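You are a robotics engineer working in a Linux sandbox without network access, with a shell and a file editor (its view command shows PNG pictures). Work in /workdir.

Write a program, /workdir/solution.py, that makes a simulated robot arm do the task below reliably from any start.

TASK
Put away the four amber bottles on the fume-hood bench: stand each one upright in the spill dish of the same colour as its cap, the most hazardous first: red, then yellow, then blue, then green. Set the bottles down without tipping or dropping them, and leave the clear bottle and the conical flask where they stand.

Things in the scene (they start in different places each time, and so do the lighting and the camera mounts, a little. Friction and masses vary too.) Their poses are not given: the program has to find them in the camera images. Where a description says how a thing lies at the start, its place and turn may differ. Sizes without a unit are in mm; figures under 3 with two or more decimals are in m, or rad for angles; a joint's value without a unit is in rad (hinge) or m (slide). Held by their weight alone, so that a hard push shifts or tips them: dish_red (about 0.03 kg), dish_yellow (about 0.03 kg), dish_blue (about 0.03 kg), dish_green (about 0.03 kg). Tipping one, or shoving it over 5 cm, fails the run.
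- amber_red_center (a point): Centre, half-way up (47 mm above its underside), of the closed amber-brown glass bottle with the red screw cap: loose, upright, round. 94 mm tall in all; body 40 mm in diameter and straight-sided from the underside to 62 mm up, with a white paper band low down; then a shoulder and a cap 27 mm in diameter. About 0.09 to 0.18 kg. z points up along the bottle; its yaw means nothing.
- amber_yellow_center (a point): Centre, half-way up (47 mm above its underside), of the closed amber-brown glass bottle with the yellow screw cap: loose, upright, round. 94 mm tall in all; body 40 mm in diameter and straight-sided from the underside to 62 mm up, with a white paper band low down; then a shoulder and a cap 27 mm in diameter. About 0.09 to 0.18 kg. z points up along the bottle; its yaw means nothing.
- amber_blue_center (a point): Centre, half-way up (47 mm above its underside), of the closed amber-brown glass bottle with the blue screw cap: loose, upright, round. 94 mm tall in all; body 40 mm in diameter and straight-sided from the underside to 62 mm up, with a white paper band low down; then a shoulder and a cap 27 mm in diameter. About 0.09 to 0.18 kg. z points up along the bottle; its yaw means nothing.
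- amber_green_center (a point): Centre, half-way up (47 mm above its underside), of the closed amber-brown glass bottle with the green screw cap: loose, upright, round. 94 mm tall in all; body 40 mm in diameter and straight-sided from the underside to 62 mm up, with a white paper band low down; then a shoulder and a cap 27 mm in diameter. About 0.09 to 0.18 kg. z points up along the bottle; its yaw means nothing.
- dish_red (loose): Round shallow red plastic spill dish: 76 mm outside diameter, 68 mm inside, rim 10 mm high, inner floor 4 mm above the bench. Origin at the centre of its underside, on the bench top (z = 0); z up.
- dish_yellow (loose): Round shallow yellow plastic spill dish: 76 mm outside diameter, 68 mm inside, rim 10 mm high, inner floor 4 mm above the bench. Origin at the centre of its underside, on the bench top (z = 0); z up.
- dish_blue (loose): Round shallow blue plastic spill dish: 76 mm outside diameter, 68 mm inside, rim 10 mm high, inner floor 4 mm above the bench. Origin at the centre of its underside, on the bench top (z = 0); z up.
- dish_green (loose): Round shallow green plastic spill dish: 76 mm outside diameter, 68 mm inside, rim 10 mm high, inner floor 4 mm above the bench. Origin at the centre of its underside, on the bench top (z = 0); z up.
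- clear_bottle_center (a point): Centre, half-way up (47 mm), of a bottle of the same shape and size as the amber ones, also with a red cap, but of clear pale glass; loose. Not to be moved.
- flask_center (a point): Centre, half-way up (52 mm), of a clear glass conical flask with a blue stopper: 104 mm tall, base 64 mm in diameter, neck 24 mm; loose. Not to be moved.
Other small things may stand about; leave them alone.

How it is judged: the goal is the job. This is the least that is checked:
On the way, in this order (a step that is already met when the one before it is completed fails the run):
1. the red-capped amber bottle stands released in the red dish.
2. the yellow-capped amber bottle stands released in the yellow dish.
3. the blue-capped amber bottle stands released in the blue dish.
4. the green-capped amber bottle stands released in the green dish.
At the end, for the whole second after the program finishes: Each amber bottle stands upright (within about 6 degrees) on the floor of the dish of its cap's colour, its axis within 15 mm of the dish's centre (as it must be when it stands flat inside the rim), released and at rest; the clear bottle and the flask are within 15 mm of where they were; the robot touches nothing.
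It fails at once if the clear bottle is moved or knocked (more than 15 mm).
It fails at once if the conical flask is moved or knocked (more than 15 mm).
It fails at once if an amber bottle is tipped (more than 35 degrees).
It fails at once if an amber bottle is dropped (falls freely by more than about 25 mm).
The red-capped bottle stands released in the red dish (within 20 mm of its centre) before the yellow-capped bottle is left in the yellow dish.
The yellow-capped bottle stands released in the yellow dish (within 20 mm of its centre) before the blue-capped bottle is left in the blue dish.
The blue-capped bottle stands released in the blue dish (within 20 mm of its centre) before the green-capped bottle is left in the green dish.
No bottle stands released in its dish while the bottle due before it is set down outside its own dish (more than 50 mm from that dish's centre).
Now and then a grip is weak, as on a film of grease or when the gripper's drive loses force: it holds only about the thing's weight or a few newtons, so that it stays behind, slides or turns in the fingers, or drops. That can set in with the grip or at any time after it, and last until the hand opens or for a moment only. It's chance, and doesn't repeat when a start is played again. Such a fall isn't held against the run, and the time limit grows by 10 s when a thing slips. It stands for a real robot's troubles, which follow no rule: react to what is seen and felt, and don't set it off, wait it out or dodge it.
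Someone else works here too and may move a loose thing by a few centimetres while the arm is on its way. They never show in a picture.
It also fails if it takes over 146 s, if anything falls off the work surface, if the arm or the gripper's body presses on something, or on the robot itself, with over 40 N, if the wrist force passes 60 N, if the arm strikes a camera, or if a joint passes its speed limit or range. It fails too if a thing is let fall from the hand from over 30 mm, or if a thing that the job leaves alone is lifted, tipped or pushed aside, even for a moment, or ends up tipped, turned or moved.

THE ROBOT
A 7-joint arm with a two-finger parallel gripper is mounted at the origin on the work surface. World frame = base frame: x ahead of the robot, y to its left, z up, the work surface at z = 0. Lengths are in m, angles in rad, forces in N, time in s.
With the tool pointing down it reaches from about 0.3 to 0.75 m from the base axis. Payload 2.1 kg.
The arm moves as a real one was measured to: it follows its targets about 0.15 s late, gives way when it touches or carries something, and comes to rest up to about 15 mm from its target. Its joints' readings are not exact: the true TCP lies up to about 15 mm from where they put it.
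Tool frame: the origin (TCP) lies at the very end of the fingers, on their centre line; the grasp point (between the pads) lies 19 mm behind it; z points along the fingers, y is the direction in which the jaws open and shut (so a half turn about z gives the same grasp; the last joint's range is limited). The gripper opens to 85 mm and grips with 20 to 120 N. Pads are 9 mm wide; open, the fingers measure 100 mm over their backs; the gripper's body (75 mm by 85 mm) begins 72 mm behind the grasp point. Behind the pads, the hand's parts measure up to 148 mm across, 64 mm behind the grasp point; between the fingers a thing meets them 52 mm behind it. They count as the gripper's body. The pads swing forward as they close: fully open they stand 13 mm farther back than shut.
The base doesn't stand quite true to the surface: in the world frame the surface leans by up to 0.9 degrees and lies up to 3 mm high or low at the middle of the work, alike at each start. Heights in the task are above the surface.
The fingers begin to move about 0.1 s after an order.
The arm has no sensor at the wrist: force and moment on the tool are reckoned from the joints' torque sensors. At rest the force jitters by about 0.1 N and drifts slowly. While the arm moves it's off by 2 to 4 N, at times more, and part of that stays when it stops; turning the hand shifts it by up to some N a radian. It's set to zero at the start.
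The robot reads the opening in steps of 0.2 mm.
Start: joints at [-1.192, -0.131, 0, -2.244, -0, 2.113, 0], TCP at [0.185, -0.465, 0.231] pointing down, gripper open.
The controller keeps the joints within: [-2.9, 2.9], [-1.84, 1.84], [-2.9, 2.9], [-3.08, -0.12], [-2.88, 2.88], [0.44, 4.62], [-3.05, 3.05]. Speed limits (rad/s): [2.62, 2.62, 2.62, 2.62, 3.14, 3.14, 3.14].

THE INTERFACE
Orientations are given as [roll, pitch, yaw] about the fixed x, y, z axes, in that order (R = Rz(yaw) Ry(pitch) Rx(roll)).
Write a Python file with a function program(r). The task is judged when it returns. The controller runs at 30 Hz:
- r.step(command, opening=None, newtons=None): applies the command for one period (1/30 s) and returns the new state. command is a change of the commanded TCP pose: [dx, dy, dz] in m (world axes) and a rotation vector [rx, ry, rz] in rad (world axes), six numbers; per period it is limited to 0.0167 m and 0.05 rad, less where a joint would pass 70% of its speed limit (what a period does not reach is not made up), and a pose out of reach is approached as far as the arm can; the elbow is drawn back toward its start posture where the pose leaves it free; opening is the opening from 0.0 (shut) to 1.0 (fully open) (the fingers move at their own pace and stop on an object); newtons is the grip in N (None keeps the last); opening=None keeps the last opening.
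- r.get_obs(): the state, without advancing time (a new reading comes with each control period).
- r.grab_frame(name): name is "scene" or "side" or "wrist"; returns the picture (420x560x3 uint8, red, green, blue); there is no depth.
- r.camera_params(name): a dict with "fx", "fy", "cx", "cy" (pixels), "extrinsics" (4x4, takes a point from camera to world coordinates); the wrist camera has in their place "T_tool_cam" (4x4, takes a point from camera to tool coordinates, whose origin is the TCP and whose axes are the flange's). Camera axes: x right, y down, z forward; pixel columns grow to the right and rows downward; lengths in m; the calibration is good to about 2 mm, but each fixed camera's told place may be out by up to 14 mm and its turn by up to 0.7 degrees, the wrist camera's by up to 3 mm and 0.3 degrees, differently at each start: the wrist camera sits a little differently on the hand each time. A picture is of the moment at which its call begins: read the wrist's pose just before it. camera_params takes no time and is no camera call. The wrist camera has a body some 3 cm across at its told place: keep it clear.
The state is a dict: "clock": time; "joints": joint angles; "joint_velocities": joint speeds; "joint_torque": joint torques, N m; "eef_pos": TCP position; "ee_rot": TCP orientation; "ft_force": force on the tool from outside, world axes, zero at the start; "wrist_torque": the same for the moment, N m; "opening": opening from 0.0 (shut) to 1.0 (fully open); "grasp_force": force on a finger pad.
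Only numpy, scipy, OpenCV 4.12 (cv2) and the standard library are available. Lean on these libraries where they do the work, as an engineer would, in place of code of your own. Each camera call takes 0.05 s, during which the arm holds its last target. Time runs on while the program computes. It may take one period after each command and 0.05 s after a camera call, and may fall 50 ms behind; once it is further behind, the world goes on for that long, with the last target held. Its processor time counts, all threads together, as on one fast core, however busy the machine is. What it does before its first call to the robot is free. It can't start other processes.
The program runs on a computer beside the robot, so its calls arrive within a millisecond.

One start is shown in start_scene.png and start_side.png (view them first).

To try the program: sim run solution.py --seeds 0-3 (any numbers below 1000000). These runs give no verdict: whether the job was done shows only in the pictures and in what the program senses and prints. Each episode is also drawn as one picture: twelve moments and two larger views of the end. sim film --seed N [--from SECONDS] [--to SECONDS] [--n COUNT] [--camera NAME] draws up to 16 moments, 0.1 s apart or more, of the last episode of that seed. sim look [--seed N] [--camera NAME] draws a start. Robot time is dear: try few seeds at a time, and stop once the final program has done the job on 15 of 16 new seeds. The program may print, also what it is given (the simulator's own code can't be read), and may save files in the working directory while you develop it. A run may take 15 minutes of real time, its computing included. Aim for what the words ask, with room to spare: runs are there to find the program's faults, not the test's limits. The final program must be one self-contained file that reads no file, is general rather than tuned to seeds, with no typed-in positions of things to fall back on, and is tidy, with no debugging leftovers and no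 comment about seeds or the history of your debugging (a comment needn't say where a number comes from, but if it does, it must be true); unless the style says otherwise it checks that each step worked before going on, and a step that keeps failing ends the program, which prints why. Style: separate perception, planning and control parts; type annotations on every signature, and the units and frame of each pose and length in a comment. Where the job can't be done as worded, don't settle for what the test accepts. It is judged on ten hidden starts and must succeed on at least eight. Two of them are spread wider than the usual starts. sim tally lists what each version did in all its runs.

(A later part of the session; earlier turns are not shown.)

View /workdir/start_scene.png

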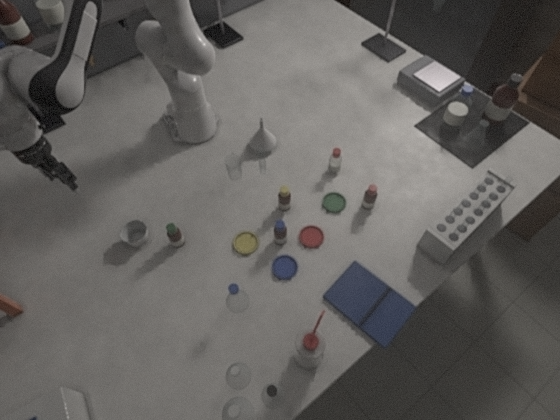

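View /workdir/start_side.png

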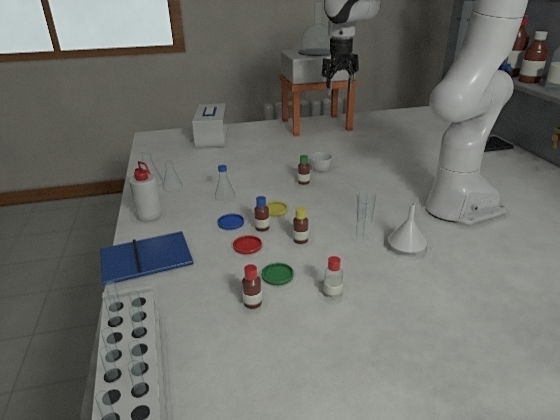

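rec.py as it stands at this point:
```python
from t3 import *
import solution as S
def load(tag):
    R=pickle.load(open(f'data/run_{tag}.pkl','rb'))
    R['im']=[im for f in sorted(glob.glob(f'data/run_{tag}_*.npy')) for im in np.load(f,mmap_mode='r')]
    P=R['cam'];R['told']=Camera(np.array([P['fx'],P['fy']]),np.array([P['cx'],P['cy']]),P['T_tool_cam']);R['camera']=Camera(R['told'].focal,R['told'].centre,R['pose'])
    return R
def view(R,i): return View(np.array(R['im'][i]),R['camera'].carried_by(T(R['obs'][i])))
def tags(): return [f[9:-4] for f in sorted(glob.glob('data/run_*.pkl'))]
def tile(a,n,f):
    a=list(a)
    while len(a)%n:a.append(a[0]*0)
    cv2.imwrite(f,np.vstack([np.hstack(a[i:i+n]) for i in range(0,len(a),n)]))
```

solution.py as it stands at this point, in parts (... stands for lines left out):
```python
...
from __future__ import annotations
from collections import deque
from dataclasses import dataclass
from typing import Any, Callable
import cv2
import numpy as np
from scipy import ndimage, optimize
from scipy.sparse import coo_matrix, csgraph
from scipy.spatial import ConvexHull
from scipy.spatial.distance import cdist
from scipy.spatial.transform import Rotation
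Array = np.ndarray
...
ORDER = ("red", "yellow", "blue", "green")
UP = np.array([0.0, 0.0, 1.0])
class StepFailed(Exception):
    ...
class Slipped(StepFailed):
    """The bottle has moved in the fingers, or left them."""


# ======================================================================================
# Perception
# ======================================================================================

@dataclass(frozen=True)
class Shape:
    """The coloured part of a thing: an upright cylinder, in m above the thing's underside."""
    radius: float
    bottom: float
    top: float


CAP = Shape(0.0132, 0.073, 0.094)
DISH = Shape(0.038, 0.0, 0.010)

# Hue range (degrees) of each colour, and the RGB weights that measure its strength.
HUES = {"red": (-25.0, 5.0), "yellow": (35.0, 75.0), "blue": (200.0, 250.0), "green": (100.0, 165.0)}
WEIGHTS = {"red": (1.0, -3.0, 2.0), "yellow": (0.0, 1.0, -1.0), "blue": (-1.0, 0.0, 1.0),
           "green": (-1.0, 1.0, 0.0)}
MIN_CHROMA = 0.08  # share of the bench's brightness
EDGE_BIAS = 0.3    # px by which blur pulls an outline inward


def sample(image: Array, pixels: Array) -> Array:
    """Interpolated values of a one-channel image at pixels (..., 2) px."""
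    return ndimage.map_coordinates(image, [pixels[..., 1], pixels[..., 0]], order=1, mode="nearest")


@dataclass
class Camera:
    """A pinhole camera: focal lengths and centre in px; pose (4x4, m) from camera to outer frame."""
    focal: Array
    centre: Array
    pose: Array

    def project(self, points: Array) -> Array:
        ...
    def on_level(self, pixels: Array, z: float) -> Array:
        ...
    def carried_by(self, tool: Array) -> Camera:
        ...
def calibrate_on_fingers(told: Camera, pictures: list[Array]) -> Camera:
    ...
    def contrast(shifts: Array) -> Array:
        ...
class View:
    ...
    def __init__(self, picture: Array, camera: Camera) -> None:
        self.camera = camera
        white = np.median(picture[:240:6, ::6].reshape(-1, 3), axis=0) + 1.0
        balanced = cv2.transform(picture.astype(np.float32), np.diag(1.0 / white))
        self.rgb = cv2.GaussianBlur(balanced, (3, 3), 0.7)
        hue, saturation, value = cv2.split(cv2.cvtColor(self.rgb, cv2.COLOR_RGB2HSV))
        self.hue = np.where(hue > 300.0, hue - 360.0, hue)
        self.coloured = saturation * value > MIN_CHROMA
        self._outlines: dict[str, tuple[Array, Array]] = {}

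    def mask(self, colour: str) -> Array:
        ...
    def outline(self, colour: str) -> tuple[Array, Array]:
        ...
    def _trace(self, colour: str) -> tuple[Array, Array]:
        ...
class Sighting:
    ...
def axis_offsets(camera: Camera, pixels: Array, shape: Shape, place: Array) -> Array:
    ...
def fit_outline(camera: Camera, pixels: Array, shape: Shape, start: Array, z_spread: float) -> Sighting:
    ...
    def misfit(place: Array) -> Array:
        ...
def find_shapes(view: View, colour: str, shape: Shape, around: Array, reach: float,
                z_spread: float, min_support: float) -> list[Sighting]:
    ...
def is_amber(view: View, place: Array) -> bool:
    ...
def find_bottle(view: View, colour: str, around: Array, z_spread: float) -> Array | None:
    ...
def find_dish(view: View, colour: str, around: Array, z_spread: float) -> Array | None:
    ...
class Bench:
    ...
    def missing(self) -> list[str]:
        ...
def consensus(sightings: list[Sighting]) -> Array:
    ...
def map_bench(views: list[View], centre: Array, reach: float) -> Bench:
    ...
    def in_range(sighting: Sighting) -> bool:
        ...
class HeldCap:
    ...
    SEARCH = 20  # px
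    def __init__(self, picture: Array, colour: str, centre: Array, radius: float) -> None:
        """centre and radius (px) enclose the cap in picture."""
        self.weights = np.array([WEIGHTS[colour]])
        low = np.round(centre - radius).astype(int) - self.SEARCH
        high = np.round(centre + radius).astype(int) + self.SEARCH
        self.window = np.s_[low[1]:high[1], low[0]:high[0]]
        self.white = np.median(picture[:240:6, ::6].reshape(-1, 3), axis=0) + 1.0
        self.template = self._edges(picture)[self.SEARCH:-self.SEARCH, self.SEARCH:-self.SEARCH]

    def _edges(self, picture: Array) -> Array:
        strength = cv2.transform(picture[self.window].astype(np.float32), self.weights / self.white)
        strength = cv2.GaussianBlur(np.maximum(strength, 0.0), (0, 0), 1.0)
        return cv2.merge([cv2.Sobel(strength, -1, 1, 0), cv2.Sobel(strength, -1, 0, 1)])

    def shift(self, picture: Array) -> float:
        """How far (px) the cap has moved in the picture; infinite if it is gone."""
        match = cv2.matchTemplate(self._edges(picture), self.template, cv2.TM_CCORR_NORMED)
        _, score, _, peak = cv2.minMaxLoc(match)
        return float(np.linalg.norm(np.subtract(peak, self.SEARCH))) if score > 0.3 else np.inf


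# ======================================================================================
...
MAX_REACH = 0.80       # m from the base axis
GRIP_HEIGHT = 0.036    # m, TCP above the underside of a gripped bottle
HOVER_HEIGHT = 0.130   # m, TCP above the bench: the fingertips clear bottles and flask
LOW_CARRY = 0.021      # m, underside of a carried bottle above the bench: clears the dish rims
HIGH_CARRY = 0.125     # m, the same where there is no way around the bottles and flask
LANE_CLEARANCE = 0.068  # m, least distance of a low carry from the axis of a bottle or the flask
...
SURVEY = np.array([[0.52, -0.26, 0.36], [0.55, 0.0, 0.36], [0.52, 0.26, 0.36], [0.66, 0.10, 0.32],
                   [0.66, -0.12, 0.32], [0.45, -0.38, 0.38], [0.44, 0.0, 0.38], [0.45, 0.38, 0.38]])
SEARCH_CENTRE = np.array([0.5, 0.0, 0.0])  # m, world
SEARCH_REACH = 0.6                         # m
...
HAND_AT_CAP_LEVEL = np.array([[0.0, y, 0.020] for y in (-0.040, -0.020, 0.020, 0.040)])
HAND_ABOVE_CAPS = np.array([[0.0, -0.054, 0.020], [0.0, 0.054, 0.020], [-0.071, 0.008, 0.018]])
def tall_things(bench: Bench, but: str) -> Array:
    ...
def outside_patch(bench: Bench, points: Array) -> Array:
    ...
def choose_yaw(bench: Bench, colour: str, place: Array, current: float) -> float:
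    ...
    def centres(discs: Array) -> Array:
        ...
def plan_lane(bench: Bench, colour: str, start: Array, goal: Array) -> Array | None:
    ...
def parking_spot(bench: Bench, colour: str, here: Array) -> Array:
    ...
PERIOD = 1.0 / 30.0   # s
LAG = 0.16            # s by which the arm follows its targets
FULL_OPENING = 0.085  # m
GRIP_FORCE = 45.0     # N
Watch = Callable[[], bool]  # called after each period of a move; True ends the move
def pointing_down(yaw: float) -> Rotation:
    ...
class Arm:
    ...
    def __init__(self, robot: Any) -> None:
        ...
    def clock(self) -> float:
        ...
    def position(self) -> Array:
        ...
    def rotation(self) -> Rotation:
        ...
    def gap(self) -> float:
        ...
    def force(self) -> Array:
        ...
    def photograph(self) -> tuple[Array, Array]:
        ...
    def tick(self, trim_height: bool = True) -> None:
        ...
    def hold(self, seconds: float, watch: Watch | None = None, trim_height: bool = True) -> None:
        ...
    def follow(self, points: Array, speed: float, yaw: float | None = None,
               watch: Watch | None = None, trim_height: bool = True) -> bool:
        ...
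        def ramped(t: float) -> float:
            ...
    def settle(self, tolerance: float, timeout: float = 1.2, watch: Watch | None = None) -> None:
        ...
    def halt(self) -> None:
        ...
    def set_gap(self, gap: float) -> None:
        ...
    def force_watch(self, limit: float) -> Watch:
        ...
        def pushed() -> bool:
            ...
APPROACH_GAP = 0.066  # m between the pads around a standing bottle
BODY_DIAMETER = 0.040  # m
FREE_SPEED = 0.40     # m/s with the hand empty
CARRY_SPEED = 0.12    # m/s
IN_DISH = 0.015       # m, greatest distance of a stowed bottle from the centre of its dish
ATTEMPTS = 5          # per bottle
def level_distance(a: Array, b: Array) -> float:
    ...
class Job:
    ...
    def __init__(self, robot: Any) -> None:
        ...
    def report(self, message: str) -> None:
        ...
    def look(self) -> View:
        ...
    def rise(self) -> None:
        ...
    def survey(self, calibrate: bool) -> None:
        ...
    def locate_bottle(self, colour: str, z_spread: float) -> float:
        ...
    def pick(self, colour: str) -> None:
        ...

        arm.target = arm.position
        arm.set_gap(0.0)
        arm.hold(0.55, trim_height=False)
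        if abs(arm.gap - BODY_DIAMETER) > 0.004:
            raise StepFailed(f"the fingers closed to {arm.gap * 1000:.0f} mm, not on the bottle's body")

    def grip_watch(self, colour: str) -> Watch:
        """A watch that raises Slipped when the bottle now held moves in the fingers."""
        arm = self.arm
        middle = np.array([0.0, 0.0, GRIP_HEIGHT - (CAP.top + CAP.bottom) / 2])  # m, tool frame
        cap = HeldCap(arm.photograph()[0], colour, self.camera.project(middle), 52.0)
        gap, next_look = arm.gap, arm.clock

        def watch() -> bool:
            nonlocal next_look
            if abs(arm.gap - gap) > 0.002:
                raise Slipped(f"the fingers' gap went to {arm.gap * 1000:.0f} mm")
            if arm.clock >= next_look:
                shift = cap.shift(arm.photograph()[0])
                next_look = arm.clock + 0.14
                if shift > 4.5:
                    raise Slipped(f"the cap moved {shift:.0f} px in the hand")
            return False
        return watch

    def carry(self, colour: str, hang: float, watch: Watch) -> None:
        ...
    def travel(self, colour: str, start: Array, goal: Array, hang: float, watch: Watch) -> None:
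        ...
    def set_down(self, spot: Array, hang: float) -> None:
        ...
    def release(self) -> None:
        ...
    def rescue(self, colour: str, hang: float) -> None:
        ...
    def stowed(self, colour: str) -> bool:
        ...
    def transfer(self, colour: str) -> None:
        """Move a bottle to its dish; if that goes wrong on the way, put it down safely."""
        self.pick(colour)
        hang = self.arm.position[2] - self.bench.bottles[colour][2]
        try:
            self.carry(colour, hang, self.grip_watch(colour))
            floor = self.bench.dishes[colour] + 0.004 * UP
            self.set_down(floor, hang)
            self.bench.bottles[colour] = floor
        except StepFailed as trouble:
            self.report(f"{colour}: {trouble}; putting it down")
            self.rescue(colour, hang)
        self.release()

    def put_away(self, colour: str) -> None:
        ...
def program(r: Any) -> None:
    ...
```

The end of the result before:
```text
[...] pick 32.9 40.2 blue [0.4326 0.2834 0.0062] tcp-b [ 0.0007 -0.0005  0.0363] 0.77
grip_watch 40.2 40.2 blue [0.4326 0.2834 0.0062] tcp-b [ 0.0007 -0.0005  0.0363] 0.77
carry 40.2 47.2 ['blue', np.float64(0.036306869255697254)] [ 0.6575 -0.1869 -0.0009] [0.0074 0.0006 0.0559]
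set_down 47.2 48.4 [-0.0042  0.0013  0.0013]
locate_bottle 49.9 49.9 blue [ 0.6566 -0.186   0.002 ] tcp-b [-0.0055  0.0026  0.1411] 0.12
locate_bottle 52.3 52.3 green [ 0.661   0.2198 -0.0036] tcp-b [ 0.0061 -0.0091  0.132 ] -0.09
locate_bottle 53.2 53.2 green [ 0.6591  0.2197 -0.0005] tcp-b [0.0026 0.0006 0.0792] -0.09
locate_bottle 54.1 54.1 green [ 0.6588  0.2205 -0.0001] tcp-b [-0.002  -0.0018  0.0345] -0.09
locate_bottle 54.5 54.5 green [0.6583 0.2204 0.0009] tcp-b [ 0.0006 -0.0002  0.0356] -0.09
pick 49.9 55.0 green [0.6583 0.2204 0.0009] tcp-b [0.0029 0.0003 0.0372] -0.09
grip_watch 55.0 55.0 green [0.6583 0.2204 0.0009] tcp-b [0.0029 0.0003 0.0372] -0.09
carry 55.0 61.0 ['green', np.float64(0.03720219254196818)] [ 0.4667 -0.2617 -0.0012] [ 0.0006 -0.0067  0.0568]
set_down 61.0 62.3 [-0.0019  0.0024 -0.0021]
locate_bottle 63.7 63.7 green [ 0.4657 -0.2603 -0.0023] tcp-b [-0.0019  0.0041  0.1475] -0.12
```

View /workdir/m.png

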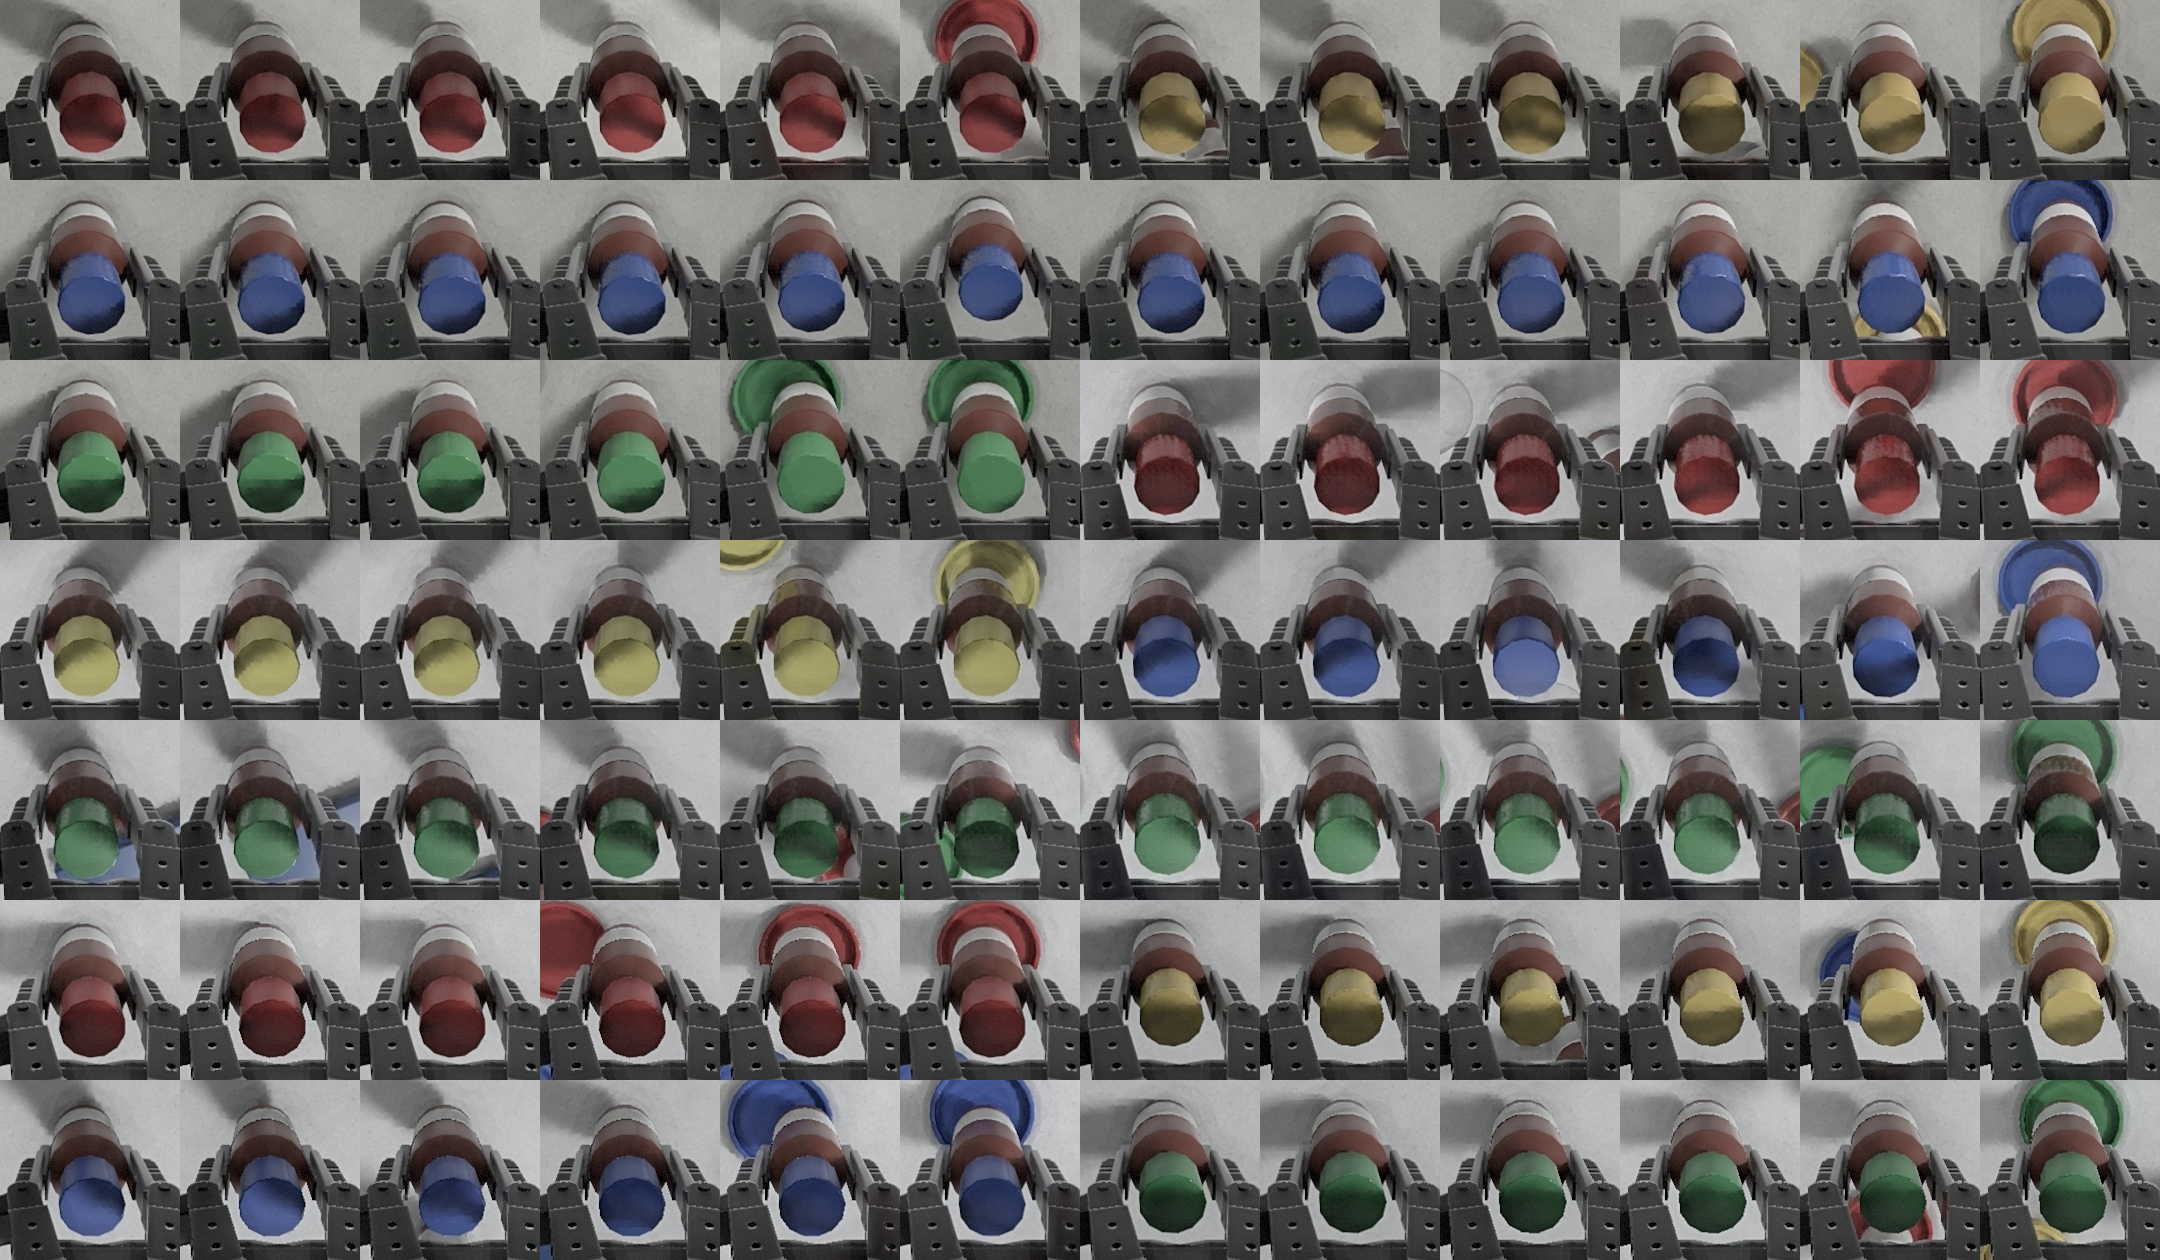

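```bash
cd /workdir; python3 - <<'E'
s=open('solution.py').read()
s=s.replace('''MIN_CHROMA = 0.08  # share of the bench's brightness
EDGE_BIAS = 0.3    # px''','''EDGE_BIAS = 0.3  # px''')
s=s.replace("saturation * value > MIN_CHROMA","saturation * value > 0.03 + 0.05 * value")
a=s.index("    def _edges(self, picture");b=s.index("    def shift(self")
s=s[:a]+'''    def _edges(self, picture: Array) -> Array:
        """Gradient of how purely each pixel has the cap's colour, which shadows hardly change."""
        rgb = cv2.GaussianBlur(cv2.transform(picture[self.window].astype(np.float32), self.balance), (0, 0), 1.0)
        purity = cv2.transform(rgb, self.weights) / (rgb.max(axis=2) + 0.03)
        purity = cv2.GaussianBlur(np.clip(purity, *self.purity_range), (0, 0), 1.2)
        return cv2.merge([cv2.Sobel(purity, -1, 1, 0), cv2.Sobel(purity, -1, 0, 1)])

'''+s[b:]
s=s.replace('''        self.white = np.median(picture[:240:6, ::6].reshape(-1, 3), axis=0) + 1.0
''','''        self.balance = white_balance(picture)
        self.purity_range = (0.15, 0.40) if colour == "red" else (0.05, 0.22)
''')
s=s.replace('''        white = np.median(picture[:240:6, ::6].reshape(-1, 3), axis=0) + 1.0
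        balanced = cv2.transform(picture.astype(np.float32), np.diag(1.0 / white))
''','''        balanced = cv2.transform(picture.astype(np.float32), white_balance(picture))
''')
s=s.replace('''@dataclass
class Camera:''','''def white_balance(picture: Array) -> Array:
    """Matrix (3x3) that takes the colour of the bench, seen above the fingers, to (1, 1, 1)."""
    return np.diag(1.0 / (np.median(picture[:240:6, ::6].reshape(-1, 3), axis=0) + 1.0))


@dataclass
class Camera:''')
open('solution.py','w').write(s)
E
cat > t6.py <<'E'
from rec import *
import sys
out=[]
for tag in sys.argv[1:] or tags():
  R=load(tag);print(tag)
  for name,t0,t1,a,nf,(b,d,o),pos,yaw in R['ev']:
    if name=='grip_watch': n0=nf-1
    if name=='carry':
      h=HeldCap(np.array(R['im'][n0]),a[0],R['camera'].project(np.array([0,0,GRIP_HEIGHT-(CAP.top+CAP.bottom)/2])),52.)
      sh=[];sc=[]
      for i in range(n0+1,nf):
        im=np.array(R['im'][i]);sh.append(h.shift(im));sc.append(cv2.matchTemplate(h._edges(im),h.template,cv2.TM_CCORR_NORMED).max())
      print(a[0],round(t0,1),len(sh),'max',np.round(max(sh),1),'last',np.round(sh[-3:],1),'minscore',np.round(min(sc),2))
      for i in (n0,n0+1+int(np.argmin(sc))):
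        im=np.array(R['im'][i]);out+=[im[h.window][:,:,::-1][:144,:144],np.dstack([np.clip(np.linalg.norm(h._edges(im),axis=2)*700,0,255).astype(np.uint8)]*3)[:144,:144]]
tile(out[:12*10],12,'m.png')
E
python3 t6.py; python3 - <<'E'
from rec import *
R=load('216623129')
for tg,o in R['log']:
  if 54.4<o['clock']<58.3 and round(o['clock']*30)%2==0: print(round(o['clock'],2),tg,(o['eef_pos']-tg)*1000,(Rotation.from_euler('xyz',o['ee_rot'])*pointing_down(-.27).inv()).as_rotvec(),o['joints'][[1,3,5]],o['ft_force'][2].round(1),round(o['opening']*85,1),round(o['grasp_force']))
R=load('216586555')
for tg,o in R['log']:
  if 40.3<o['clock']<43.4 or 55.1<o['clock']<56.9: print(round(o['clock'],2),tg[2].round(4),((o['eef_pos']-tg)*1000).round(1),o['ft_force'].round(1),round(o['opening']*85,1),round(o['grasp_force']))
E
```

View /workdir/m.png

```text
216586555
red 12.7 35 max 1.0 last [0. 1. 1.] minscore 0.85
yellow 26.9 32 max 1.0 last [0. 0. 0.] minscore 0.81
blue 40.6 4 max 10.0 last [ 0.  2. 10.] minscore 0.66
blue 49.4 39 max 0.0 last [0. 0. 0.] minscore 0.93
green 65.1 23 max 1.0 last [1. 1. 1.] minscore 0.89
216623129
red 11.3 50 max 1.0 last [1. 1. 1.] minscore 0.81
yellow 27.8 23 max 0.0 last [0. 0. 0.] minscore 0.89
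blue 40.2 47 max 1.0 last [1. 1. 1.] minscore 0.66
green 58.1 28 max 1.4 last [1. 1. 1.] minscore 0.59
green 82.2 16 max 1.0 last [0. 1. 1.] minscore 0.78
216684395
red 11.5 20 max 0.0 last [0. 0. 0.] minscore 0.84
yellow 22.3 53 max 1.0 last [0. 0. 0.] minscore 0.91
blue 40.2 49 max 0.0 last [0. 0. 0.] minscore 0.88
green 55.0 41 max 1.0 last [0. 1. 1.] minscore 0.91
54.47 [ 0.7175 -0.0419  0.0805] [-3.262  -0.0045  0.328 ] [ 0.     -0.0037  0.0039] [ 0.681  -1.4899  2.1718] -0.6 65.9 0
54.53 [ 0.7175 -0.0419  0.0805] [-3.2377  0.0867  0.3076] [-0.0002 -0.0037  0.0034] [ 0.681  -1.4897  2.1718] -0.7 65.9 0
54.65 [ 0.7175 -0.0419  0.0804] [-2.708   0.0487  0.8292] [-0.0008 -0.0048  0.0023] [ 0.681  -1.4884  2.1718] -1.1 65.9 0
54.68 [ 0.7175 -0.0419  0.079 ] [-2.4642 -0.0099  2.4991] [-0.001  -0.0052  0.002 ] [ 0.681  -1.4879  2.1718] -1.6 65.9 0
54.72 [ 0.7175 -0.0419  0.0775] [-2.2114 -0.0844  4.2149] [-0.0012 -0.0056  0.0018] [ 0.681  -1.4874  2.1718] -0.9 65.9 0
54.75 [ 0.7174 -0.0418  0.0753] [-2.0083 -0.1451  6.4805] [-0.0013 -0.006   0.0015] [ 0.681  -1.4871  2.1718] -1.5 65.9 0
54.85 [ 0.7171 -0.0416  0.0656] [-2.0767 -0.3581 15.229 ] [-0.0013 -0.0046  0.0007] [ 0.6822 -1.4871  2.1718] -0.0 65.9 0
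54.88 [ 0.717  -0.0416  0.0617] [-2.3814 -0.401  17.9674] [-0.0013 -0.0029  0.0004] [ 0.6839 -1.487   2.1718] 1.4 65.9 0
54.92 [ 0.7169 -0.0415  0.0577] [-2.7387 -0.4129 20.1098] [-0.0011 -0.001   0.0002] [ 0.6866 -1.487   2.1726] 0.1 65.9 0
54.95 [ 0.7168 -0.0414  0.0537] [-2.9933 -0.4067 21.5812] [-0.001   0.0008  0.    ] [ 0.6903 -1.487   2.1746] 0.6 65.9 0
55.05 [ 0.7165 -0.0412  0.0428] [-3.1398 -0.2252 20.812 ] [-0.0004  0.0045 -0.0002] [ 0.7083 -1.487   2.189 ] 0.9 65.9 0
55.08 [ 0.7164 -0.0411  0.0401] [-3.0756 -0.133  18.6157] [-0.0002  0.0052 -0.0001] [ 0.7159 -1.4871  2.1959] 0.1 65.9 0
55.12 [ 0.7164 -0.0411  0.038 ] [-2.9509 -0.0398 15.6167] [ 0.      0.0056 -0.0001] [ 0.724  -1.4871  2.2036] 2.3 65.9 0
55.15 [ 0.7163 -0.0411  0.0365] [-2.8318  0.0545 11.9658] [ 0.0002  0.0058 -0.    ] [ 0.7321 -1.4871  2.2115] 0.0 65.9 0
55.25 [ 0.7163 -0.041   0.0351] [-2.1373  0.2219  0.4976] [0.0004 0.0046 0.    ] [ 0.7532 -1.4863  2.2331] -1.7 65.9 0
55.28 [ 0.7163 -0.041   0.0351] [-1.6962  0.2234 -2.304 ] [ 0.0003  0.0038 -0.    ] [ 0.7583 -1.4852  2.238 ] -1.6 65.9 0
55.32 [ 0.7163 -0.041   0.0351] [-1.1071  0.1934 -4.1135] [ 0.0002  0.0028 -0.0002] [ 0.7623 -1.4835  2.2413] -1.9 65.9 0
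55.35 [ 0.7163 -0.041   0.0351] [-0.4378  0.1417 -4.9769] [ 0.0001  0.0016 -0.0003] [ 0.7649 -1.4816  2.2431] -0.3 65.9 0
55.45 [ 0.7163 -0.041   0.0351] [ 2.303  -0.0787 -3.1422] [-0.0002 -0.0037 -0.0011] [ 0.7663 -1.475   2.2435] -0.4 65.9 0
55.48 [ 0.7163 -0.041   0.0351] [ 3.5033 -0.1022 -2.0294] [-0.0003 -0.0063 -0.0013] [ 0.7663 -1.4725  2.2435] -0.3 65.9 0
55.52 [ 0.7163 -0.041   0.0351] [ 4.5876 -0.1133 -1.0201] [-0.0003 -0.0086 -0.0016] [ 0.7664 -1.4701  2.2435] -0.3 65.9 0
55.55 [ 0.7163 -0.041   0.0351] [ 5.4218 -0.1015 -0.2296] [-0.0003 -0.0103 -0.0018] [ 0.7663 -1.4684  2.2435] 0.3 65.9 0
55.65 [ 0.7163 -0.041   0.0351] [ 6.2706 -0.0418  0.5547] [-0.0004 -0.0121 -0.0023] [ 0.7664 -1.4665  2.2435] 0.3 65.9 0
55.68 [ 0.7163 -0.041   0.0351] [ 6.2654 -0.0376  0.5526] [-0.0005 -0.0121 -0.0024] [ 0.7663 -1.4665  2.2435] 0.0 65.9 0
55.72 [ 0.7163 -0.041   0.0351] [ 6.2535 -0.0775  0.5361] [-0.0007 -0.012  -0.0025] [ 0.7663 -1.4665  2.2435] 0.4 65.9 0
55.75 [ 0.7163 -0.041   0.0351] [ 6.2509 -0.0817  0.528 ] [-0.0008 -0.012  -0.0026] [ 0.7663 -1.4665  2.2435] 0.5 65.9 0
55.85 [ 0.7163 -0.041   0.0351] [ 6.2391 -0.1324  0.4947] [-0.0012 -0.0119 -0.0029] [ 0.7664 -1.4665  2.2435] 0.0 65.9 0
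55.88 [ 0.7163 -0.041   0.0351] [ 6.2211 -0.1487  0.4717] [-0.0014 -0.0119 -0.003 ] [ 0.7664 -1.4665  2.2435] -0.2 65.9 0
56.0 [ 0.716  -0.0408  0.0354] [ 6.515  -0.4848  0.1756] [-0.0018 -0.0118 -0.0034] [ 0.7663 -1.4665  2.2435] 0.2 65.9 0
56.07 [ 0.7155 -0.0404  0.0358] [ 6.9596 -0.8791 -0.2517] [-0.0019 -0.0118 -0.0035] [ 0.7664 -1.4665  2.2435] -0.0 65.9 0
56.13 [ 0.7153 -0.0401  0.036 ] [ 7.2335 -0.9731 -0.5012] [-0.0018 -0.0118 -0.0036] [ 0.7663 -1.4665  2.2435] -0.2 65.9 0
56.2 [ 0.7152 -0.0401  0.036 ] [ 7.2862 -0.6896 -0.5388] [-0.0017 -0.0118 -0.0034] [ 0.7664 -1.4665  2.2435] 0.4 65.9 0
56.27 [ 0.7152 -0.0401  0.036 ] [ 7.2913 -0.3203 -0.5477] [-0.0016 -0.0117 -0.0032] [ 0.7663 -1.4665  2.2435] 0.5 65.9 0
56.33 [ 0.7152 -0.0401  0.036 ] [ 7.2982 -0.0992 -0.5617] [-0.0017 -0.0117 -0.0031] [ 0.7663 -1.4665  2.2435] 0.4 65.9 0
56.4 [ 0.7152 -0.0401  0.036 ] [ 7.2913 -0.0574 -0.584 ] [-0.0019 -0.0117 -0.0032] [ 0.7664 -1.4665  2.2435] 0.3 65.9 0
56.47 [ 0.7152 -0.0401  0.036 ] [ 7.1537 -0.1278 -0.6263] [-0.002  -0.0112 -0.0034] [ 0.7663 -1.4665  2.2431] 0.7 65.9 0
56.53 [ 0.7152 -0.0401  0.036 ] [ 6.7578 -0.2144 -0.7476] [-0.002  -0.0099 -0.0036] [ 0.7663 -1.4665  2.2418] -0.5 65.9 0
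56.6 [ 0.7152 -0.0401  0.036 ] [ 6.2116 -0.2875 -0.9373] [-0.0019 -0.0081 -0.0031] [ 0.7664 -1.4665  2.24  ] -1.0 65.9 0
56.67 [ 0.7152 -0.0401  0.036 ] [ 5.6577 -0.3039 -1.106 ] [-0.0015 -0.0062 -0.0022] [ 0.7664 -1.4665  2.2382] -1.0 65.9 0
56.73 [ 0.7152 -0.0401  0.036 ] [ 5.1441 -0.2848 -1.26  ] [-0.0012 -0.0045 -0.0009] [ 0.7663 -1.4665  2.2365] -0.7 65.9 0
56.8 [ 0.7152 -0.0401  0.036 ] [ 4.7206 -0.2255 -1.4026] [-0.0008 -0.0031  0.0004] [ 0.7664 -1.4665  2.235 ] 0.0 65.9 0
56.87 [ 0.7152 -0.0401  0.036 ] [ 4.3907 -0.1705 -1.4894] [-0.0005 -0.002   0.0016] [ 0.7663 -1.4665  2.2339] 0.5 65.9 0
56.93 [ 0.7152 -0.0401  0.036 ] [ 4.1422 -0.0821 -1.5658] [-0.0003 -0.0012  0.0027] [ 0.7663 -1.4665  2.2331] 0.9 65.9 0
57.0 [ 0.7152 -0.0401  0.036 ] [ 3.9385 -0.0337 -1.65  ] [-0.0001 -0.0005  0.0037] [ 0.7663 -1.4665  2.2324] 0.3 65.9 0
57.08 [ 0.7152 -0.0401  0.0361] [ 3.7144 -0.001  -1.7223] [0.0001 0.     0.0046] [ 0.7661 -1.467   2.2322] 0.1 65.9 0
57.12 [ 0.7152 -0.0401  0.0361] [ 3.6255  0.0533 -1.7748] [0.0002 0.0002 0.0049] [ 0.7659 -1.4674  2.2322] -0.5 65.9 0
57.15 [ 0.7152 -0.0401  0.0361] [ 3.4971  0.0688 -1.8141] [0.0002 0.0004 0.0051] [ 0.7655 -1.468   2.2322] -0.6 65.9 0
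57.25 [ 0.7151 -0.0402  0.0362] [ 2.9207  0.0735 -1.6916] [0.0002 0.0011 0.0054] [ 0.7637 -1.4705  2.2322] -0.6 65.9 0
57.28 [ 0.7151 -0.0402  0.0362] [ 2.6262  0.0671 -1.5599] [0.0002 0.0014 0.0055] [ 0.7627 -1.4717  2.2322] -1.0 65.9 0
57.32 [ 0.7151 -0.0402  0.0362] [ 2.2986  0.0604 -1.3823] [0.0002 0.0017 0.0056] [ 0.7616 -1.4731  2.2322] -0.7 65.9 0
57.35 [ 0.7151 -0.0402  0.0362] [ 1.9399  0.0351 -1.1892] [0.0002 0.002  0.0056] [ 0.7604 -1.4746  2.2322] -0.2 65.9 0
57.45 [ 0.7151 -0.0402  0.0362] [ 0.868   0.0323 -0.4671] [0.0001 0.0029 0.0056] [ 0.7565 -1.4794  2.2322] 0.8 65.9 0
57.48 [ 0.7151 -0.0402  0.0362] [ 0.5136  0.01   -0.2358] [0.0001 0.0032 0.0055] [ 0.7552 -1.4809  2.2322] 0.6 65.9 0
57.52 [ 0.7151 -0.0402  0.0362] [ 0.1674  0.0047 -0.0297] [0.0001 0.0035 0.0055] [ 0.754  -1.4824  2.2322] 0.6 65.9 0
57.55 [ 0.7151 -0.0402  0.0362] [-0.1587  0.0164  0.1523] [0.0001 0.0037 0.0054] [ 0.7528 -1.4838  2.2322] 1.6 65.9 0
57.67 [ 0.7146 -0.0401  0.0365] [-0.6872  0.0156  0.2153] [0.0001 0.0048 0.0053] [ 0.7499 -1.4878  2.2322] 1.2 65.9 0
57.73 [ 0.7146 -0.0401  0.0365] [-1.0624  0.0324  0.2983] [0.0001 0.0052 0.0052] [ 0.7489 -1.4892  2.2322] 1.4 65.9 0
57.8 [ 0.7146 -0.0401  0.0365] [-1.4178  0.0551  0.3464] [0.0001 0.0056 0.0051] [ 0.748  -1.4905  2.2322] 0.7 57.6 0
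57.87 [ 0.7146 -0.0401  0.0365] [-1.6677  0.0679  0.4368] [0.0001 0.0059 0.0051] [ 0.7472 -1.4915  2.2322] 0.9 47.6 0
57.93 [ 0.7146 -0.0401  0.0365] [-1.6689  0.1097  0.6988] [0.0003 0.0057 0.0049] [ 0.7466 -1.4919  2.2322] 12.1 38.1 40
58.0 [ 0.7146 -0.0401  0.0365] [-1.5259  0.128   1.9368] [0.0004 0.0044 0.0048] [ 0.7441 -1.4931  2.2322] 0.2 37.9 47
58.07 [ 0.7146 -0.0401  0.0365] [-2.1872  0.1276  1.4259] [0.0003 0.0058 0.0049] [ 0.7439 -1.4947  2.2322] -0.0 37.9 47
58.13 [ 0.7146 -0.0401  0.0365] [-2.7494  0.1123  0.9696] [0.0003 0.0069 0.0048] [ 0.7437 -1.4959  2.2322] 0.5 37.9 47
40.32 0.0379 [-0.7 -0.1  0.1] [-1.4 -0.8 -2.7] 52.6 0
40.35 0.0379 [-0.7 -0.1  0.2] [-1.4 -1.4 -2.8] 47.6 0
40.38 0.0379 [-0.7 -0.2  0.2] [-1.1 -1.5 -2.7] 42.6 0
40.42 0.0379 [-0.5 -0.2  0.4] [-7.7 -3.9 13.5] 38.3 41
40.45 0.0379 [ 0.  -0.1  1.3] [ 0.3 -1.9 -1.9] 37.9 46
40.48 0.0379 [ 0.2 -0.1  1.4] [ 0.1 -2.2 -2.8] 37.9 46
40.52 0.0379 [ 0.  -0.1  1.2] [-0.6 -2.  -2.4] 37.9 46
40.55 0.0379 [-0.3 -0.2  0.8] [-0.9 -2.2 -2.9] 37.9 47
40.58 0.0379 [-0.3 -0.2  0.7] [-0.3 -1.4 -1. ] 37.9 47
40.62 0.0379 [-0.2 -0.1  0.8] [-0.8 -1.5 -1.3] 37.9 47
40.7 0.0379 [-0.3 -0.1  0.6] [-1.6 -1.3 -1.5] 39.5 5
40.78 0.039 [-0.4 -0.1 -0.5] [-1.9 -1.1 -1.4] 39.5 4
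40.82 0.0422 [-0.4 -0.1 -3.8] [-1.8 -1.1 -1.3] 39.5 4
40.85 0.0441 [-0.4 -0.1 -5.6] [-1.8 -0.9 -1.1] 39.5 4
40.93 0.0461 [-0.  -0.1 -7.2] [-1.6 -0.3 -2.2] 39.5 3
40.97 0.0511 [  0.3  -0.  -11.8] [-0.8 -1.  -2.8] 39.5 3
41.0 0.053 [  0.8  -0.  -13.3] [-1.3 -2.  -2.1] 39.5 3
41.08 0.0548 [  2.2   0.2 -12.7] [-1.3 -0.5 -2.9] 39.5 3
41.12 0.0579 [  2.9   0.2 -14.3] [-1.5 -1.1 -2.2] 39.5 3
41.15 0.0585 [  3.5   0.3 -13.2] [-1.4 -1.9 -2.7] 39.5 3
41.23 0.0453 [0.7 0.1 4.7] [-0.4 -1.1 -3. ] 39.5 2
41.27 0.0453 [0.7 0.  6.6] [-0.8 -1.  -2.8] 39.5 3
41.3 0.0453 [0.6 0.  8.1] [ 0.1 -0.4 -2.7] 39.5 3
41.33 0.0453 [0.7 0.  8.6] [ 0.6  0.  -1.7] 39.5 4
41.37 0.0453 [ 0.4 -0.1  8.1] [ 1.9 -0.5 -2.8] 39.5 4
41.4 0.0453 [-0.1 -0.2  7.1] [ 1.9  0.2 -1.2] 39.5 4
41.43 0.0453 [-0.6 -0.2  6.1] [ 1.4 -1.  -2.6] 39.5 5
41.47 0.0453 [-1.1 -0.1  5. ] [-0.2 -0.6 -1.8] 39.5 5
41.5 0.0453 [-1.6 -0.1  4.1] [-1.4 -0.8 -1.9] 39.5 5
41.53 0.0453 [-1.9  0.   3.4] [-1.  -0.1 -2.2] 39.5 5
41.57 0.0453 [-2.2  0.1  2.9] [ 0.1  0.1 -1.9] 39.7 4
41.6 0.0453 [-2.4  0.1  2.5] [ 0.6  1.  -1.8] 39.7 4
41.63 0.0453 [-2.6  0.1  2.3] [-0.7  0.9 -0.8] 39.7 4
41.67 0.0453 [-2.7  0.1  2.1] [-0.8  0.4 -1. ] 39.7 4
41.7 0.0453 [-2.7  0.1  1.9] [-1.1  0.  -0.8] 39.7 4
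41.73 0.0453 [-2.8  0.1  1.9] [-1.   0.3 -0.9] 39.7 4
41.77 0.0453 [-2.8  0.1  1.8] [-0.9  0.1 -1. ] 39.7 4
41.8 0.0453 [-2.8  0.   1.8] [-0.9 -0.  -0.7] 39.7 4
41.83 0.0453 [-2.8 -0.   1.7] [-0.9  0.  -0.3] 39.7 4
41.87 0.0453 [-2.9 -0.1  1.6] [-0.9 -0.2 -0.1] 39.7 4
41.9 0.0453 [-2.9 -0.1  1.6] [-1.2 -0.3  0.3] 39.7 4
41.93 0.0453 [-2.9 -0.1  1.5] [-1.  -0.4  0.3] 39.7 4
41.97 0.0453 [-3.  -0.2  1.4] [-1.2 -0.6  0.2] 39.7 4
42.0 0.0453 [-3.  -0.3  1.3] [-1.3 -0.7  0. ] 39.7 4
42.03 0.0452 [-3.1 -0.3  1.3] [-0.9 -0.7 -0.4] 39.7 4
42.07 0.045 [-3.1 -0.3  1.4] [-0.7 -1.5 -1.2] 39.7 4
42.1 0.0445 [-3.1 -0.4  1.8] [-0.5 -1.5 -1.2] 39.7 4
42.13 0.0439 [-3.1 -0.4  2.3] [-0.4 -1.6 -1. ] 39.7 4
42.17 0.0431 [-3.  -0.4  3. ] [-1.  -1.5 -0.7] 39.7 3
42.2 0.0423 [-2.9 -0.4  3.7] [-1.3 -1.8 -1.3] 39.7 3
42.23 0.0415 [-2.7 -0.4  4.3] [-1.  -1.9 -2.5] 39.7 2
42.27 0.0407 [-2.5 -0.4  4.7] [-1.2 -1.8 -2.6] 39.7 2
42.3 0.0398 [-2.3 -0.4  5.1] [ 0.4 -0.5 -1.9] 39.7 2
42.33 0.039 [-2.1 -0.4  5.2] [ 0.   0.1 -2.3] 39.7 3
42.37 0.0382 [-1.9 -0.4  5.2] [ 0.1  0.3 -1.1] 39.5 3
42.4 0.0373 [-1.8 -0.5  5.1] [ 0.1  1.8 -1.7] 39.5 3
42.43 0.0365 [-1.7 -0.6  4.9] [-1.   0.4 -1.9] 39.5 4
42.47 0.0356 [-1.6 -0.7  4.6] [-1.5 -1.  -2.9] 39.5 4
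42.5 0.0348 [-1.4 -0.7  4.4] [-0.9 -0.4 -2.1] 39.5 4
42.53 0.034 [-1.2 -0.7  4.1] [-0.1  0.1 -0.5] 39.5 4
42.57 0.0331 [-1.  -0.7  4. ] [ 0.   0.1 -0.6] 39.5 4
42.6 0.0324 [-0.9 -0.6  3.8] [-0.4 -0.3 -1.7] 39.5 4
42.63 0.0317 [-0.7 -0.6  3.6] [-1.3  0.2 -1.8] 39.5 4
42.67 0.0312 [-0.5 -0.5  3.2] [-1.3 -0.3 -0.6] 39.5 4
42.7 0.0309 [-0.3 -0.4  2.7] [-1.9 -0.6 -0.9] 39.5 4
42.73 0.0307 [-0.1 -0.3  2.1] [-0.6 -0.8 -0.7] 39.5 4
42.77 0.0307 [ 0.  -0.2  1.4] [-0.5 -0.1 -1.5] 39.5 4
42.8 0.0307 [ 0.2 -0.2  0.8] [-0.5 -0.2 -1.5] 39.5 4
42.83 0.0307 [ 0.3 -0.1  0.3] [-0.4 -0.5 -2.1] 39.5 3
42.87 0.0307 [ 0.5 -0.1 -0. ] [-1.2 -1.9 -2.5] 39.5 3
42.9 0.0307 [ 0.6 -0.  -0.3] [-1.1 -2.2 -2.7] 39.5 3
42.93 0.0307 [ 0.7 -0.  -0.4] [-1.6 -2.  -2.5] 39.5 3
42.97 0.0307 [ 0.7  0.  -0.4] [-1.6 -1.8 -2.6] 39.5 3
43.0 0.0307 [ 0.8  0.  -0.4] [-1.3 -1.7 -3. ] 39.5 3
43.03 0.0307 [ 0.8  0.1 -0.4] [-1.4 -2.1 -3. ] 39.5 4
43.07 0.0307 [ 0.8  0.1 -0.4] [-1.5 -1.9 -3.2] 39.5 4
43.1 0.0307 [ 0.8  0.2 -0.4] [-1.1 -1.6 -3.2] 39.5 4
43.13 0.0303 [ 0.  0. -0.] [-1.1 -1.8 -2.8] 39.5 4
43.17 0.0303 [ 0.  0. -0.] [-1.2 -1.6 -2.6] 39.5 4
43.2 0.0303 [ 0.  0. -0.] [-1.1 -1.4 -2.4] 39.5 4
43.23 0.0303 [0. 0. 0.] [-1.2 -1.5 -2. ] 43.1 0
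43.27 0.0303 [0.1 0.1 0. ] [-1.3 -1.3 -1.5] 47.8 0
43.3 0.0303 [0.1 0.2 0. ] [-1.6 -1.1 -1.3] 52.8 0
43.33 0.0303 [0.1 0.3 0. ] [-1.9 -1.2 -1.5] 57.8 0
43.37 0.0303 [0.1 0.4 0. ] [-1.7 -1.2 -2. ] 62.8 0
55.12 0.0588 [-0.6  0.6  0.4] [-0.1 -0.2 -3.7] 37.9 47
55.2 0.0588 [-0.   1.   0.5] [ 0.5  0.3 -3.8] 37.9 47
55.23 0.0569 [0.9 0.6 2.3] [ 0.4  0.6 -3.4] 37.9 47
55.27 0.0555 [1.7 0.2 3.7] [ 0.2 -0.1 -3. ] 37.9 47
55.3 0.0541 [ 2.5 -0.1  5.1] [ 0.3 -1.1 -2. ] 37.9 47
55.33 0.053 [ 2.9 -0.2  6. ] [-0.4 -1.5 -1.6] 37.9 47
55.37 0.0524 [3.  0.  6.1] [-0.1 -1.5 -2. ] 37.9 47
55.4 0.0522 [2.7 0.5 5.5] [-1.1 -1.2 -3.3] 37.9 47
55.43 0.0522 [2.1 1.2 4.6] [-1.3 -0.3 -3.4] 37.9 47
55.47 0.0522 [1.5 1.9 3.6] [-1.8 -0.8 -4.2] 37.9 47
55.5 0.0521 [0.9 2.5 2.8] [-2.3 -1.4 -4.2] 37.9 47
55.53 0.0518 [0.3 2.9 2.4] [-1.8 -1.1 -3.5] 37.9 47
55.57 0.0514 [-0.   3.   2.3] [-1.9 -1.4 -2.9] 37.9 47
55.6 0.0508 [-0.3  3.   2.7] [-1.6 -1.4 -2.1] 37.9 47
55.63 0.05 [-0.3  2.8  3.4] [-1.7 -0.9 -1.8] 37.9 47
55.67 0.0492 [-0.3  2.6  4.2] [-1.2 -1.  -1.6] 37.9 47
55.7 0.0483 [-0.3  2.3  5.1] [-1.1 -1.4 -1.8] 37.9 47
55.73 0.0475 [-0.2  2.1  5.9] [-1.3 -2.  -1.3] 37.9 47
55.77 0.0467 [-0.2  2.   6.7] [-1. -2. -1.] 37.9 47
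55.8 0.0458 [-0.2  1.9  7.5] [-1.2 -1.7 -1.6] 37.9 47
55.83 0.045 [-0.3  2.   8.2] [-1.4 -1.1 -1.7] 37.9 47
55.87 0.0442 [-0.3  2.   8.7] [-0.8 -0.8 -2. ] 37.9 47
55.9 0.0433 [-0.3  2.1  9.1] [-1.  -1.2 -1.7] 37.9 47
55.93 0.0425 [-0.4  2.2  9.3] [-0.9 -0.9 -1.7] 37.9 47
55.97 0.0417 [-0.4  2.3  9.5] [-0.2 -0.2 -2.5] 37.9 47
56.0 0.0408 [-0.4  2.3  9.5] [-0.4 -1.1 -1.8] 37.9 47
56.03 0.04 [-0.4  2.3  9.4] [-0.7 -1.1 -1.7] 37.9 47
56.07 0.0392 [-0.4  2.3  9.3] [ 0.  -1.5 -2. ] 37.9 47
56.1 0.0383 [-0.4  2.4  9.1] [-0.3 -2.2 -3.5] 37.9 47
56.13 0.0375 [-0.4  2.4  8.9] [ 0.2 -2.7 -2.7] 37.9 47
56.17 0.0367 [-0.4  2.4  8.7] [-0.4 -1.  -3.8] 37.9 47
56.2 0.0358 [-0.4  2.4  8.5] [-0.6 -1.2 -3.8] 37.9 47
56.23 0.035 [-0.4  2.3  8.4] [-0.1 -1.5 -4.5] 37.9 47
56.27 0.0342 [-0.5  2.3  8.2] [ 1.2 -1.6 -5.8] 37.9 47
56.3 0.0335 [-0.5  2.3  8.1] [ 0.2 -2.7 -4.6] 37.9 47
56.33 0.0329 [-0.5  2.2  7.8] [ 1.5 -2.4 -5. ] 37.9 47
56.37 0.0325 [-0.4  2.1  7.5] [-1.3  1.  10. ] 37.9 48
56.4 0.0323 [-0.1  1.9  7.8] [ 1.4 -2.1 -2.5] 37.9 47
56.43 0.0322 [0.  1.8 7.9] [ 0.8 -1.4 -0.2] 37.9 47
56.47 0.0322 [0.  1.8 7.9] [ 0.8 -1.2  0. ] 37.9 47
56.5 0.0322 [0.  1.8 7.9] [ 0.6 -0.8  0.8] 37.9 47
56.53 0.0322 [0.  1.8 7.9] [ 0.4 -0.9  0.6] 37.9 47
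56.57 0.0401 [ 0. -0.  0.] [ 0.4 -0.5  1. ] 37.9 47
56.6 0.0401 [ 0. -0.  0.] [ 0.9 -0.3  0.8] 37.9 47
56.63 0.0401 [ 0.1 -0.2  0.1] [ 0.8 -0.3 -1.7] 37.9 47
56.67 0.0401 [ 0.3 -0.4  0.3] [ 1.2 -1.5 -3.1] 41.4 0
56.7 0.0401 [ 0.8 -0.9  0.7] [ 1.1 -1.  -1.8] 46.4 0
56.73 0.0401 [ 1.3 -1.4  1.2] [ 0.5 -0.5 -1.1] 51.4 0
56.77 0.0401 [ 1.9 -1.9  1.6] [-0.3 -0.3 -1.2] 56.4 0
56.8 0.0401 [ 2.3 -2.4  2. ] [-0.3 -0.6 -1.4] 61.2 0
56.83 0.0401 [ 2.6 -2.8  2.3] [-0.4 -1.  -2. ] 65.3 0
56.87 0.0401 [ 2.7 -3.   2.5] [ 0.1 -2.1 -2.6] 65.9 0
```

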